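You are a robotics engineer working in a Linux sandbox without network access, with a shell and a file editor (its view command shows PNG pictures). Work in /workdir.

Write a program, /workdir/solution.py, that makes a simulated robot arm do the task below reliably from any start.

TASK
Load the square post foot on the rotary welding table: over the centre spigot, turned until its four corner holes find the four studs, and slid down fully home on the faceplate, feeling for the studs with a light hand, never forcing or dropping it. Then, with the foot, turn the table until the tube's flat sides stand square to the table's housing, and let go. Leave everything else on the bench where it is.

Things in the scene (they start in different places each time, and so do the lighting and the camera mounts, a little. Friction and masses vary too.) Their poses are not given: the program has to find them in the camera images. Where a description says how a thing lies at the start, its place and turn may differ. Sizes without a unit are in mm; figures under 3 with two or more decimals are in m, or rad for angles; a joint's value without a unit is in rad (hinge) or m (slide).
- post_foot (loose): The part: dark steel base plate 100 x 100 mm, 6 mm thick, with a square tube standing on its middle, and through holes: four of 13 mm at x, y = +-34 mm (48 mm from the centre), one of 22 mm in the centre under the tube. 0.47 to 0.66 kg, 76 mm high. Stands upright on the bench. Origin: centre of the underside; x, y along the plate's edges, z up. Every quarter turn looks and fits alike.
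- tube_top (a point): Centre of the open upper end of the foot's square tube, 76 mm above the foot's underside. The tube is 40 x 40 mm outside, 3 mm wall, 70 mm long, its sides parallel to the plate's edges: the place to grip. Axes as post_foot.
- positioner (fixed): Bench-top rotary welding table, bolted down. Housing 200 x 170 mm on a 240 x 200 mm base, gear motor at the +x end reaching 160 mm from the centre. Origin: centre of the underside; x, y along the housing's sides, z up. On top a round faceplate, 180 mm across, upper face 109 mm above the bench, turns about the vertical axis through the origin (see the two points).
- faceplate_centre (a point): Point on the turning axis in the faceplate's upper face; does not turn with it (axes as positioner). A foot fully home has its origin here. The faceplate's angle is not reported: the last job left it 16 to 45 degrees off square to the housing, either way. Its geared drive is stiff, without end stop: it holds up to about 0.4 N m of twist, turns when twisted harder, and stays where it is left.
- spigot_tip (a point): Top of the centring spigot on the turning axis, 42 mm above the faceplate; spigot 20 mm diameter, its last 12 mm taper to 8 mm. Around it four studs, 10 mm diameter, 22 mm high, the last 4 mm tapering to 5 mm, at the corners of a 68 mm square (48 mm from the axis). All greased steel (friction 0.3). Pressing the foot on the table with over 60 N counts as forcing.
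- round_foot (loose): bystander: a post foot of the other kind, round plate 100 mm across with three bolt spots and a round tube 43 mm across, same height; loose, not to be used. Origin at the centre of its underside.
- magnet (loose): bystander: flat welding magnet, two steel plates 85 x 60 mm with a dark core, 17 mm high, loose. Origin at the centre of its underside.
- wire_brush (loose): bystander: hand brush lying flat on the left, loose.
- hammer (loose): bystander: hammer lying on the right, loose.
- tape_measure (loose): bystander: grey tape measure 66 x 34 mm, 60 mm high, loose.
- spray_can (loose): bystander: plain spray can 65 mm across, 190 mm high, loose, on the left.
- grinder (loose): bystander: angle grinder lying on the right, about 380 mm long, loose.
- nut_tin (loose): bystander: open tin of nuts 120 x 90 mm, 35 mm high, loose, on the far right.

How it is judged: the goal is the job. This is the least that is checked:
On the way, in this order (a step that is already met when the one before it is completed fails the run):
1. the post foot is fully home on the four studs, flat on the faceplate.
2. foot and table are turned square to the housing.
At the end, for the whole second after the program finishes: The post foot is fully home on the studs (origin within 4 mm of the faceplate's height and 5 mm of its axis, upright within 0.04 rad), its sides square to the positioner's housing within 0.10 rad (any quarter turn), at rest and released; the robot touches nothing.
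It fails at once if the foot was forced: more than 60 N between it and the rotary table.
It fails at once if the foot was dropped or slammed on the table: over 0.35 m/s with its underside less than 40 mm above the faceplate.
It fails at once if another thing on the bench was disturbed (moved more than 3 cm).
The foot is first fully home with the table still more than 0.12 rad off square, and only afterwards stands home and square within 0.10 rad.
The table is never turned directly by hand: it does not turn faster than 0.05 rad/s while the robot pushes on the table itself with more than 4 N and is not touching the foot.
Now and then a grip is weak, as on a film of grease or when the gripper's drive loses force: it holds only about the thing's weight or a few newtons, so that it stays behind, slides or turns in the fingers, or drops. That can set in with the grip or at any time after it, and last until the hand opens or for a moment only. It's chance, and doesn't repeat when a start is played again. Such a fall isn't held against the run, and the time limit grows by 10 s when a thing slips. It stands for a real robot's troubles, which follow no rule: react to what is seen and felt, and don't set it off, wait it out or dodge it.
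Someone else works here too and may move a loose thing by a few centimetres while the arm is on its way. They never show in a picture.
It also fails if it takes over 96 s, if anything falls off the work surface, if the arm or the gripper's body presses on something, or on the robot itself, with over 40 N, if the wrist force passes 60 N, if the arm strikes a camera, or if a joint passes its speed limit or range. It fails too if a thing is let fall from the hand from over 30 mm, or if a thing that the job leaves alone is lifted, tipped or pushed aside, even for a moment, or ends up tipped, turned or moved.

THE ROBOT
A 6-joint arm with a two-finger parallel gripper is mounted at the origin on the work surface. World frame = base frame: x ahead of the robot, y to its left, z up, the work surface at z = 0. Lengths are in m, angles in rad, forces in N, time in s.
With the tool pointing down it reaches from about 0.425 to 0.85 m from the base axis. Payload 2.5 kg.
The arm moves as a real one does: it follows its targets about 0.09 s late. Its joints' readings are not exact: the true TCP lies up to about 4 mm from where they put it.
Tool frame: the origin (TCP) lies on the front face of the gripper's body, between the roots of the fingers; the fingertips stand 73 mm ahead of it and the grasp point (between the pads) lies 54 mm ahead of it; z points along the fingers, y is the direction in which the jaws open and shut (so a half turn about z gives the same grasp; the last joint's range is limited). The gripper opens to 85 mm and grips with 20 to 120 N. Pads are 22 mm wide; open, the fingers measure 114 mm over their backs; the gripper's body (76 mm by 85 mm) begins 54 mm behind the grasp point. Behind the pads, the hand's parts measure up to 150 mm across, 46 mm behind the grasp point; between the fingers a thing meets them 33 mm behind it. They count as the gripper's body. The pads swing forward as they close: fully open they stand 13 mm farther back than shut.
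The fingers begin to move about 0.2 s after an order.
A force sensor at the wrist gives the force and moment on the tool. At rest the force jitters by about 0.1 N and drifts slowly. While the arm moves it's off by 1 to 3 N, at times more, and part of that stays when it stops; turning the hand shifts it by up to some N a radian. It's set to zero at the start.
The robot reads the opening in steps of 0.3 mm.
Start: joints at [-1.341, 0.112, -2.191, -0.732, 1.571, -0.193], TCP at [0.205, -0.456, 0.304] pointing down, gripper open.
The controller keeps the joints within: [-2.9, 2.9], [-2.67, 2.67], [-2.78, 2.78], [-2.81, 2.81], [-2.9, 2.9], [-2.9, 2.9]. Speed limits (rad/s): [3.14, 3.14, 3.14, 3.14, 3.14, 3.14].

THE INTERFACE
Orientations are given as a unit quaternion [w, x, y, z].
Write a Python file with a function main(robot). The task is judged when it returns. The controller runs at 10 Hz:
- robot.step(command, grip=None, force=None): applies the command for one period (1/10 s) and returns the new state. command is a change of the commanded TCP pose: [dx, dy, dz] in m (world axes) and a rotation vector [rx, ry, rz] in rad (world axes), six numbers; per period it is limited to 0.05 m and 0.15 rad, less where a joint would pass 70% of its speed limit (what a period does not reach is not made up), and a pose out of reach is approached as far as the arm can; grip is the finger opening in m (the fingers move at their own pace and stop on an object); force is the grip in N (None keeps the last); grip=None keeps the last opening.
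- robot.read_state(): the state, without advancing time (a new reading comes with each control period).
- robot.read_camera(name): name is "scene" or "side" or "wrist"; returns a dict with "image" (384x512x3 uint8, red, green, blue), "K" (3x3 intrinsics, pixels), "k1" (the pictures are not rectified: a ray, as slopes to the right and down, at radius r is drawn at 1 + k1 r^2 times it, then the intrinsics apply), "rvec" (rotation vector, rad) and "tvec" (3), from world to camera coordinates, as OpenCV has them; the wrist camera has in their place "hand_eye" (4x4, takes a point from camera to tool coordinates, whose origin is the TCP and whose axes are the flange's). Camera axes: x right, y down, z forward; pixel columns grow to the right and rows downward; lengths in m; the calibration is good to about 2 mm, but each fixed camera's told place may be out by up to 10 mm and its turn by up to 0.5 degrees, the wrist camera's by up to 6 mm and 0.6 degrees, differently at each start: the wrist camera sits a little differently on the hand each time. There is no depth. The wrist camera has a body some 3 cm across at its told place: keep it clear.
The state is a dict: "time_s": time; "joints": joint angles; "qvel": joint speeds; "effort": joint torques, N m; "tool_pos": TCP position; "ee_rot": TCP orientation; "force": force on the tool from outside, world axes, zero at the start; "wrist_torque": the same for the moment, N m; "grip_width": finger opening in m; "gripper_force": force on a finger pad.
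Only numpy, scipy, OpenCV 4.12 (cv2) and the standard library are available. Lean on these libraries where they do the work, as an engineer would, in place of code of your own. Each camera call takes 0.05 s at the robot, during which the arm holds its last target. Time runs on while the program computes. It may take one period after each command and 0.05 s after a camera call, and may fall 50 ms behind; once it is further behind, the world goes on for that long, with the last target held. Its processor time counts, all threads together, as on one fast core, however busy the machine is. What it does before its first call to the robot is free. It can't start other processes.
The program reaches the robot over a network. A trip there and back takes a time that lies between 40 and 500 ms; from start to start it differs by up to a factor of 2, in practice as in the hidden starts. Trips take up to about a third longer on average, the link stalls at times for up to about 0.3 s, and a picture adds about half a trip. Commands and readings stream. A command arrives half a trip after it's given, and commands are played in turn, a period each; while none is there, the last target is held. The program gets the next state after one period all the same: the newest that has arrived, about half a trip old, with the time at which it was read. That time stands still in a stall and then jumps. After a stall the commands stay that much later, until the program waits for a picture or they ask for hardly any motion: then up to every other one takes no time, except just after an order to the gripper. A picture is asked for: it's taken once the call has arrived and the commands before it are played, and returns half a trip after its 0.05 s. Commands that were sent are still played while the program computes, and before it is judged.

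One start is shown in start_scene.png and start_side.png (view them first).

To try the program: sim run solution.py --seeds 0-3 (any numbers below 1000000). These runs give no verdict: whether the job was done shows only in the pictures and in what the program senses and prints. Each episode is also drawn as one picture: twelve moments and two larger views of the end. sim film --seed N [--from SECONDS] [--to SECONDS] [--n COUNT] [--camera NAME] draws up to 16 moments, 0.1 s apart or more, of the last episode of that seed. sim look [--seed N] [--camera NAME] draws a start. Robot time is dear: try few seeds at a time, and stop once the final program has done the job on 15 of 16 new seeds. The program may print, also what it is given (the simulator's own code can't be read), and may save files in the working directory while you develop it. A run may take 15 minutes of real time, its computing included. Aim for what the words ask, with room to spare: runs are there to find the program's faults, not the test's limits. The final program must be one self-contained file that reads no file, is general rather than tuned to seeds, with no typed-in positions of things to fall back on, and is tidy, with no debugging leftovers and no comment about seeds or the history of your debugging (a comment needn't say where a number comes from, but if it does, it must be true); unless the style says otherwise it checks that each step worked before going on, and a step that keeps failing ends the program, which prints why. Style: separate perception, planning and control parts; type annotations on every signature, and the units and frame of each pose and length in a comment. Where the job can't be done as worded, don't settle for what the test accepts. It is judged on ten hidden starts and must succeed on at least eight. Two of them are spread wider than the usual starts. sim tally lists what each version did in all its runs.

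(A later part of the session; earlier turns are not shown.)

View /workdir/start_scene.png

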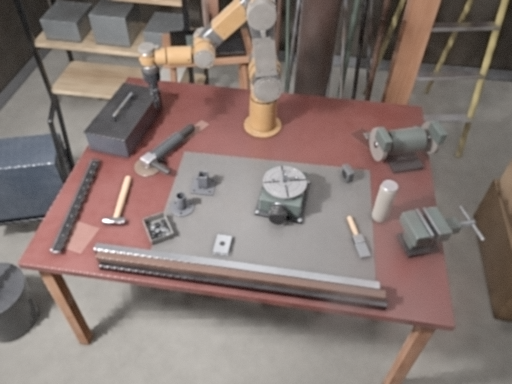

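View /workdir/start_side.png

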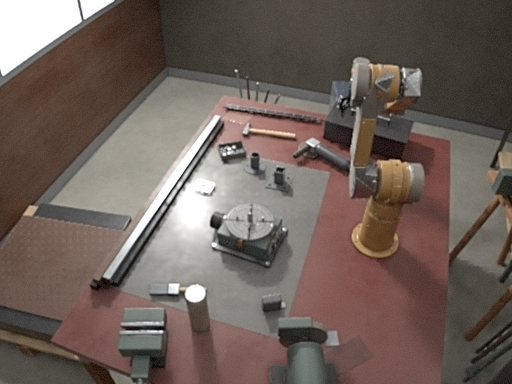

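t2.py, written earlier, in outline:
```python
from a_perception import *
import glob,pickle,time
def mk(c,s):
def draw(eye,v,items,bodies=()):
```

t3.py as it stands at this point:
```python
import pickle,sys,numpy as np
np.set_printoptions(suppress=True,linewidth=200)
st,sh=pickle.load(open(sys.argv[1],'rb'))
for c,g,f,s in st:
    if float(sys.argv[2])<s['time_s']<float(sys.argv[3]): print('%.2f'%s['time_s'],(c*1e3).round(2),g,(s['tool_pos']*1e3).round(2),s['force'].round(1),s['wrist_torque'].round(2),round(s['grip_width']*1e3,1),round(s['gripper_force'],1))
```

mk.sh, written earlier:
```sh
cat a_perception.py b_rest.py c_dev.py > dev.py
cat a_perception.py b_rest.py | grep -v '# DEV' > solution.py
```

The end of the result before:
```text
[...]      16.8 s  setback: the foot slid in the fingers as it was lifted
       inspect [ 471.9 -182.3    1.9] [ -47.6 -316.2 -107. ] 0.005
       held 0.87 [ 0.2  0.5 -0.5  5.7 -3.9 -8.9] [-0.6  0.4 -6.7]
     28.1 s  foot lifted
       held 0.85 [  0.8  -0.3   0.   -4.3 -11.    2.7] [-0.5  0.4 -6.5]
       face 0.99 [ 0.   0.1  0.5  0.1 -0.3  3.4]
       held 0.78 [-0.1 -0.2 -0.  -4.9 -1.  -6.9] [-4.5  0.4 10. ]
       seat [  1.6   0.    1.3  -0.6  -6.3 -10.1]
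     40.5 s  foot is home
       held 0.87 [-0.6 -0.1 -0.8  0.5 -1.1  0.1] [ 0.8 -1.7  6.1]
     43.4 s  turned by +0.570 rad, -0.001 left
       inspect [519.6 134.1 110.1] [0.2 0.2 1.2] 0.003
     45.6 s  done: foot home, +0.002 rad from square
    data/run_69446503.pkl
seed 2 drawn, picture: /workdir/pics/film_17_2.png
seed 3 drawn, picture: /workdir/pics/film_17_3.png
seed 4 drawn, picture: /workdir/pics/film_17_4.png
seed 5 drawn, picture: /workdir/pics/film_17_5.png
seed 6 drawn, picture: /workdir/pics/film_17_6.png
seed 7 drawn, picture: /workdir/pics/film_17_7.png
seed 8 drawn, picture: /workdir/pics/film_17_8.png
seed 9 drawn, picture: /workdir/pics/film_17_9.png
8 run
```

```bash
cd /workdir; sh mk.sh; cat > t5.py <<'E'
from t2 import *
import sys
def load(f):
    st,sh=pickle.load(open(f,'rb')); V=[mk(c,s) for c,s in sh]; eye=Eye(sh[0][0]['hand_eye'])
    import io,contextlib
    with contextlib.redirect_stdout(io.StringIO()):
        for i,v in enumerate(V):
            if eye.find_face(v).support>.66: break
        face=eye.calibrate([(v,eye.find_face(v).pose) for v in V[i:i+3]])
    return eye,face,V[i+3:]
if __name__=='__main__':
  rows=[]
  for f in sys.argv[1:]:
    eye,face,V=load(f); F=eye.find_foot(V[0],0).pose; ims=[]
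    for i in (0,2,3,4):
        v=V[i]; g=F if i==0 else v.tool@make_pose((0,0,.108),(np.pi,0,0))
        r=eye.fit_foot(v,g,LOOSE); print(show(r.pose),r.support)
        ims.append(draw(eye,v,[(r.pose,eye.foot_edges(v,r.pose))])[150:,180:700])
    rows.append(np.hstack(ims))
  cv2.imwrite('m.png',np.vstack(rows))
E
python3 t5.py data/run_72352311.pkl data/run_68257501.pkl; python3 t3.py data/run_72352311.pkl 29.5 37.5
```

View /workdir/m.png

```text
   foot 0.71 0.86
(array([ 554.7, -295.2,    1.9]), 0.111, 0.007) 0.8217054263565892
(array([ 554.6, -292.5,   15.5]), 0.112, 0.047) 0.8678414096916299
(array([496.6, 264.7, 174.1]), -0.385, 0.025) 0.7743362831858407
(array([498.3, 264.4, 113.6]), -0.36, 0.022) 0.7654867256637168
   foot 0.67 0.88
(array([ 463.7, -212.9,    1.1]), -0.101, 0.006) 0.8981723237597912
(array([ 464. , -212. ,   15.9]), -0.102, 0.046) 0.8091286307053942
(array([504.9, 320.7, 177. ]), 0.403, 0.007) 0.7833333333333333
(array([504.7, 321.9, 111.9]), 0.395, 0.012) 0.8049792531120332
29.52 [ 0.   0.  -1.2  0.   0.   0. ] None [496.9  262.6  232.66] [-0.3 -0.2 -5.1] [-0.09 -0.08 -0.03] 39.4 60.5
29.62 [ 0.   0.  -1.2  0.   0.   0. ] None [496.91 262.61 231.46] [ 0.  -0.2 -5.5] [-0.08 -0.05 -0.04] 39.4 60.5
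29.73 [ 0.   0.  -1.2  0.   0.   0. ] None [496.91 262.61 230.27] [-0.3 -0.2 -5.4] [-0.09 -0.07 -0.02] 39.4 60.5
29.82 [ 0.   0.  -1.2  0.   0.   0. ] None [496.91 262.61 229.17] [-0.2 -0.5 -5.3] [-0.1  -0.05 -0.04] 39.4 60.5
29.93 [ 0.   0.  -1.2  0.   0.   0. ] None [496.92 262.61 227.88] [-0.4 -0.  -5.2] [-0.09 -0.04 -0.06] 39.4 60.5
30.03 [ 0.   0.  -1.2  0.   0.   0. ] None [496.92 262.61 226.59] [-0.2 -0.1 -5.3] [-0.09 -0.03 -0.04] 39.4 60.5
30.12 [ 0.   0.  -1.2  0.   0.   0. ] None [496.92 262.61 225.49] [-0.4 -0.2 -5.3] [-0.1  -0.04 -0.04] 39.4 60.5
30.23 [ 0.   0.  -0.5  0.   0.   0. ] None [496.92 262.61 224.29] [-0.5 -0.1 -5.2] [-0.09 -0.05 -0.04] 39.4 60.5
30.32 [ 0.   0.  -0.5  0.   0.   0. ] None [497.11 262.75 223.59] [-1.8 -0.3 -1.7] [-0.27  0.23 -0.08] 39.4 60.2
30.42 [ 0.   0.  -0.5  0.   0.   0. ] None [497.41 262.83 223.44] [-2.8 -0.1  0.6] [-0.4   0.37 -0.13] 39.4 59.9
30.52 [-0.01 -0.   -0.1   0.    0.    0.  ] None [497.57 262.9  223.28] [-4.   0.1  3.8] [-0.53  0.57 -0.19] 39.4 59.7
30.63 [-0.05  0.   -0.04  0.    0.    0.  ] None [497.61 263.12 222.93] [-3.8  0.5  4.7] [-0.49  0.5  -0.17] 39.4 59.9
30.73 [-0.04  0.01 -0.02  0.    0.    0.  ] None [497.67 263.12 222.86] [-5.   1.3  7.3] [-0.52  0.72 -0.22] 39.4 60.3
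30.82 [-0.08  0.02  0.03  0.    0.    0.  ] None [497.68 263.12 222.86] [-5.1  1.   7.5] [-0.53  0.75 -0.24] 39.4 60.3
30.84 [0. 0. 0. 0. 0. 0.] None [497.67 263.12 222.85] [-4.9  1.2  7.5] [-0.53  0.74 -0.22] 39.4 60.3
31.02 [0. 0. 0. 0. 0. 0.] None [497.63 263.11 222.85] [-4.7  1.3  7.6] [-0.49  0.66 -0.22] 39.4 60.3
31.12 [0. 0. 0. 0. 0. 0.] None [497.63 263.11 222.85] [-4.7  1.3  7.7] [-0.5   0.67 -0.22] 39.4 60.3
31.23 [0. 0. 0. 0. 0. 0.] None [497.63 263.11 222.84] [-4.8  1.2  7.5] [-0.5   0.65 -0.2 ] 39.4 60.3
31.33 [0. 0. 0. 0. 0. 0.] None [497.63 263.11 222.85] [-4.7  1.2  7.5] [-0.5   0.65 -0.22] 39.4 60.3
31.41 [0. 0. 0. 0. 0. 0.] None [497.63 263.11 222.85] [-4.6  1.3  7.6] [-0.5   0.66 -0.22] 39.4 60.3
31.52 [0. 0. 0. 0. 0. 0.] None [497.63 263.11 222.84] [-4.8  1.2  7.8] [-0.47  0.65 -0.2 ] 39.4 60.3
31.62 [0. 0. 0. 0. 0. 0.] None [497.63 263.11 222.85] [-4.7  1.2  7.5] [-0.5   0.65 -0.21] 39.4 60.3
31.73 [0. 0. 0. 0. 0. 0.] None [497.63 263.11 222.84] [-4.7  1.3  7.6] [-0.49  0.66 -0.21] 39.4 60.3
32.11 [-0.07  0.02  0.04  0.    0.    0.  ] None [497.63 263.11 222.85] [-4.7  1.2  7.7] [-0.49  0.66 -0.2 ] 39.4 60.3
32.21 [-0.07  0.02  0.04  0.    0.    0.  ] None [497.63 263.11 222.85] [-4.6  1.2  7.5] [-0.48  0.66 -0.21] 39.4 60.3
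32.31 [-0.07  0.02  0.04  0.    0.    0.  ] None [497.63 263.11 222.85] [-4.7  1.4  7.6] [-0.49  0.65 -0.2 ] 39.4 60.3
32.41 [-0.07  0.03  0.04  0.    0.    0.  ] None [497.59 263.11 222.83] [-4.4  1.4  7.8] [-0.45  0.56 -0.2 ] 39.4 60.2
32.51 [0. 0. 0. 0. 0. 0.] None [497.52 263.15 222.7 ] [-3.6  2.   7.5] [-0.3   0.38 -0.14] 39.4 61.1
32.61 [0. 0. 0. 0. 0. 0.] None [497.51 263.13 222.73] [-2.9  1.9  6.4] [-0.26  0.27 -0.09] 39.4 60.9
32.72 [0. 0. 0. 0. 0. 0.] None [497.51 263.13 222.73] [-3.1  1.9  6.4] [-0.28  0.26 -0.11] 39.4 60.9
32.81 [0. 0. 0. 0. 0. 0.] None [497.52 263.13 222.73] [-3.   2.   6.3] [-0.26  0.28 -0.1 ] 39.4 60.9
32.91 [0. 0. 0. 0. 0. 0.] None [497.52 263.13 222.73] [-3.1  2.   6.4] [-0.24  0.28 -0.09] 39.4 60.9
33.00 [0. 0. 0. 0. 0. 0.] None [497.52 263.13 222.73] [-3.1  2.2  6.5] [-0.25  0.28 -0.09] 39.4 60.9
33.11 [0. 0. 0. 0. 0. 0.] None [497.52 263.13 222.73] [-2.9  1.9  6.5] [-0.27  0.28 -0.1 ] 39.4 60.9
33.21 [0. 0. 0. 0. 0. 0.] None [497.52 263.13 222.73] [-3.   2.   6.4] [-0.24  0.29 -0.11] 39.4 60.9
33.28 [0. 0. 0. 0. 0. 0.] None [497.52 263.13 222.73] [-3.   2.   6.4] [-0.26  0.29 -0.1 ] 39.4 60.9
33.77 [-0.03  0.02  0.01  0.    0.    0.  ] None [497.52 263.13 222.73] [-3.   2.   6.3] [-0.27  0.29 -0.1 ] 39.4 60.9
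33.88 [-0.03  0.02  0.01  0.    0.    0.  ] None [497.52 263.13 222.73] [-3.   2.   6.3] [-0.25  0.27 -0.1 ] 39.4 60.9
33.98 [-0.03  0.02  0.01  0.    0.    0.  ] None [497.52 263.13 222.73] [-2.9  1.9  6.4] [-0.26  0.27 -0.1 ] 39.4 60.9
34.07 [0. 0. 0. 0. 0. 0.] None [497.52 263.13 222.73] [-2.9  2.   6.4] [-0.26  0.28 -0.1 ] 39.4 60.9
34.17 [0. 0. 0. 0. 0. 0.] None [497.52 263.13 222.73] [-3.   1.9  6.4] [-0.26  0.27 -0.1 ] 39.4 60.9
34.27 [0. 0. 0. 0. 0. 0.] None [497.52 263.13 222.73] [-3.   1.9  6.5] [-0.26  0.28 -0.1 ] 39.4 60.9
34.38 [0. 0. 0. 0. 0. 0.] None [497.52 263.13 222.73] [-3.1  1.9  6.3] [-0.27  0.29 -0.1 ] 39.4 60.9
34.47 [0. 0. 0. 0. 0. 0.] None [497.52 263.13 222.73] [-3.   1.9  6.4] [-0.26  0.29 -0.09] 39.4 60.9
34.57 [0. 0. 0. 0. 0. 0.] None [497.52 263.13 222.73] [-3.   2.   6.5] [-0.27  0.28 -0.1 ] 39.4 60.9
34.66 [0. 0. 0. 0. 0. 0.] None [497.52 263.13 222.73] [-3.1  2.   6.4] [-0.27  0.28 -0.1 ] 39.4 60.9
34.77 [0. 0. 0. 0. 0. 0.] None [497.52 263.13 222.73] [-3.1  1.9  6.3] [-0.26  0.28 -0.11] 39.4 60.9
34.88 [0. 0. 0. 0. 0. 0.] None [497.52 263.13 222.73] [-3.   2.   6.3] [-0.26  0.29 -0.1 ] 39.4 60.9
35.17 [-0.02  0.02  0.09 -0.   -0.    4.87] None [497.52 263.13 222.73] [-2.9  2.   6.5] [-0.26  0.27 -0.1 ] 39.4 60.9
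35.28 [-0.01  0.02  0.09 -0.   -0.   14.27] None [497.52 263.13 222.73] [-3.1  2.   6.4] [-0.26  0.29 -0.1 ] 39.4 60.9
35.40 [-0.01  0.02  0.09 -0.    0.   22.71] None [497.42 263.08 222.7 ] [-6.   1.3  9.1] [-0.59  0.96 -0.31] 39.4 61.3
35.49 [-0.09  0.03  0.14 -0.   -0.   29.59] None [497.34 263.   222.39] [-5.8  2.2 10. ] [-0.42  0.87 -0.31] 39.4 62.2
35.59 [-0.08  0.05  0.16 -0.   -0.   34.46] None [497.29 262.84 222.41] [-4.2  0.4  6.4] [-0.58  0.56 -0.4 ] 39.4 61.8
35.68 [-0.02  0.    0.08 -0.    0.   36.98] None [497.31 262.82 222.4 ] [-4.3  0.4  6.4] [-0.57  0.54 -0.47] 39.4 61.8
35.79 [-0.02  0.    0.09 -0.    0.   36.98] None [497.33 262.8  222.4 ] [-3.7  0.5  5.8] [-0.52  0.39 -0.47] 39.4 61.7
35.89 [-0.    0.01  0.07 -0.   -0.   34.46] None [497.34 262.77 222.41] [-2.3  0.7  4.2] [-0.41  0.12 -0.45] 39.4 61.5
35.99 [ 0.03  0.    0.04 -0.    0.   29.59] None [497.36 262.74 222.42] [-1.4  0.7  2.6] [-0.31 -0.14 -0.45] 39.4 61.3
36.10 [ 0.02  0.    0.01 -0.   -0.   22.71] None [497.37 262.71 222.42] [-0.7  0.9  2. ] [-0.26 -0.32 -0.45] 39.4 61.3
36.19 [ 0.01  0.    0.   -0.   -0.   14.27] None [497.38 262.7  222.42] [0.7 0.8 1.4] [-0.16 -0.54 -0.43] 39.4 61.2
36.30 [ 0.    0.    0.    0.   -0.    4.87] None [497.35 262.64 222.45] [ 4.6  1.9 -2.3] [ 0.21 -1.42 -0.4 ] 39.4 60.9
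36.39 [0. 0. 0. 0. 0. 0.] None [497.32 262.6  222.48] [ 6.1  2.2 -4. ] [ 0.34 -1.75 -0.41] 39.4 60.8
36.40 [0. 0. 0. 0. 0. 0.] None [497.32 262.6  222.48] [ 6.3  2.1 -4. ] [ 0.35 -1.76 -0.39] 39.4 60.8
36.40 [0. 0. 0. 0. 0. 0.] None [497.32 262.6  222.48] [ 6.3  2.1 -4. ] [ 0.35 -1.76 -0.39] 39.4 60.8
36.69 [0. 0. 0. 0. 0. 0.] None [497.32 262.6  222.48] [ 6.2  2.1 -3.7] [ 0.34 -1.77 -0.42] 39.4 60.8
37.05 [0. 0. 0. 0. 0. 0.] 0.085 [497.32 262.6  222.48] [ 6.3  2.1 -3.8] [ 0.35 -1.77 -0.41] 39.4 60.8
37.15 [0. 0. 0. 0. 0. 0.] None [497.32 262.6  222.48] [ 6.4  2.1 -3.8] [ 0.35 -1.76 -0.42] 39.4 60.8
37.25 [0. 0. 0. 0. 0. 0.] None [497.32 262.6  222.48] [ 6.4  2.1 -3.8] [ 0.35 -1.77 -0.42] 39.4 60.8
37.33 [0. 0. 0. 0. 0. 0.] None [496.1  262.75 221.37] [-1.2 -0.2 -0.3] [ 0.    0.06 -0.02] 47.6 0.0
37.46 [0. 0. 0. 0. 0. 0.] None [495.88 262.9  221.56] [-0.7 -0.2  0.1] [ 0.01  0.03 -0.01] 65.9 0.0
```

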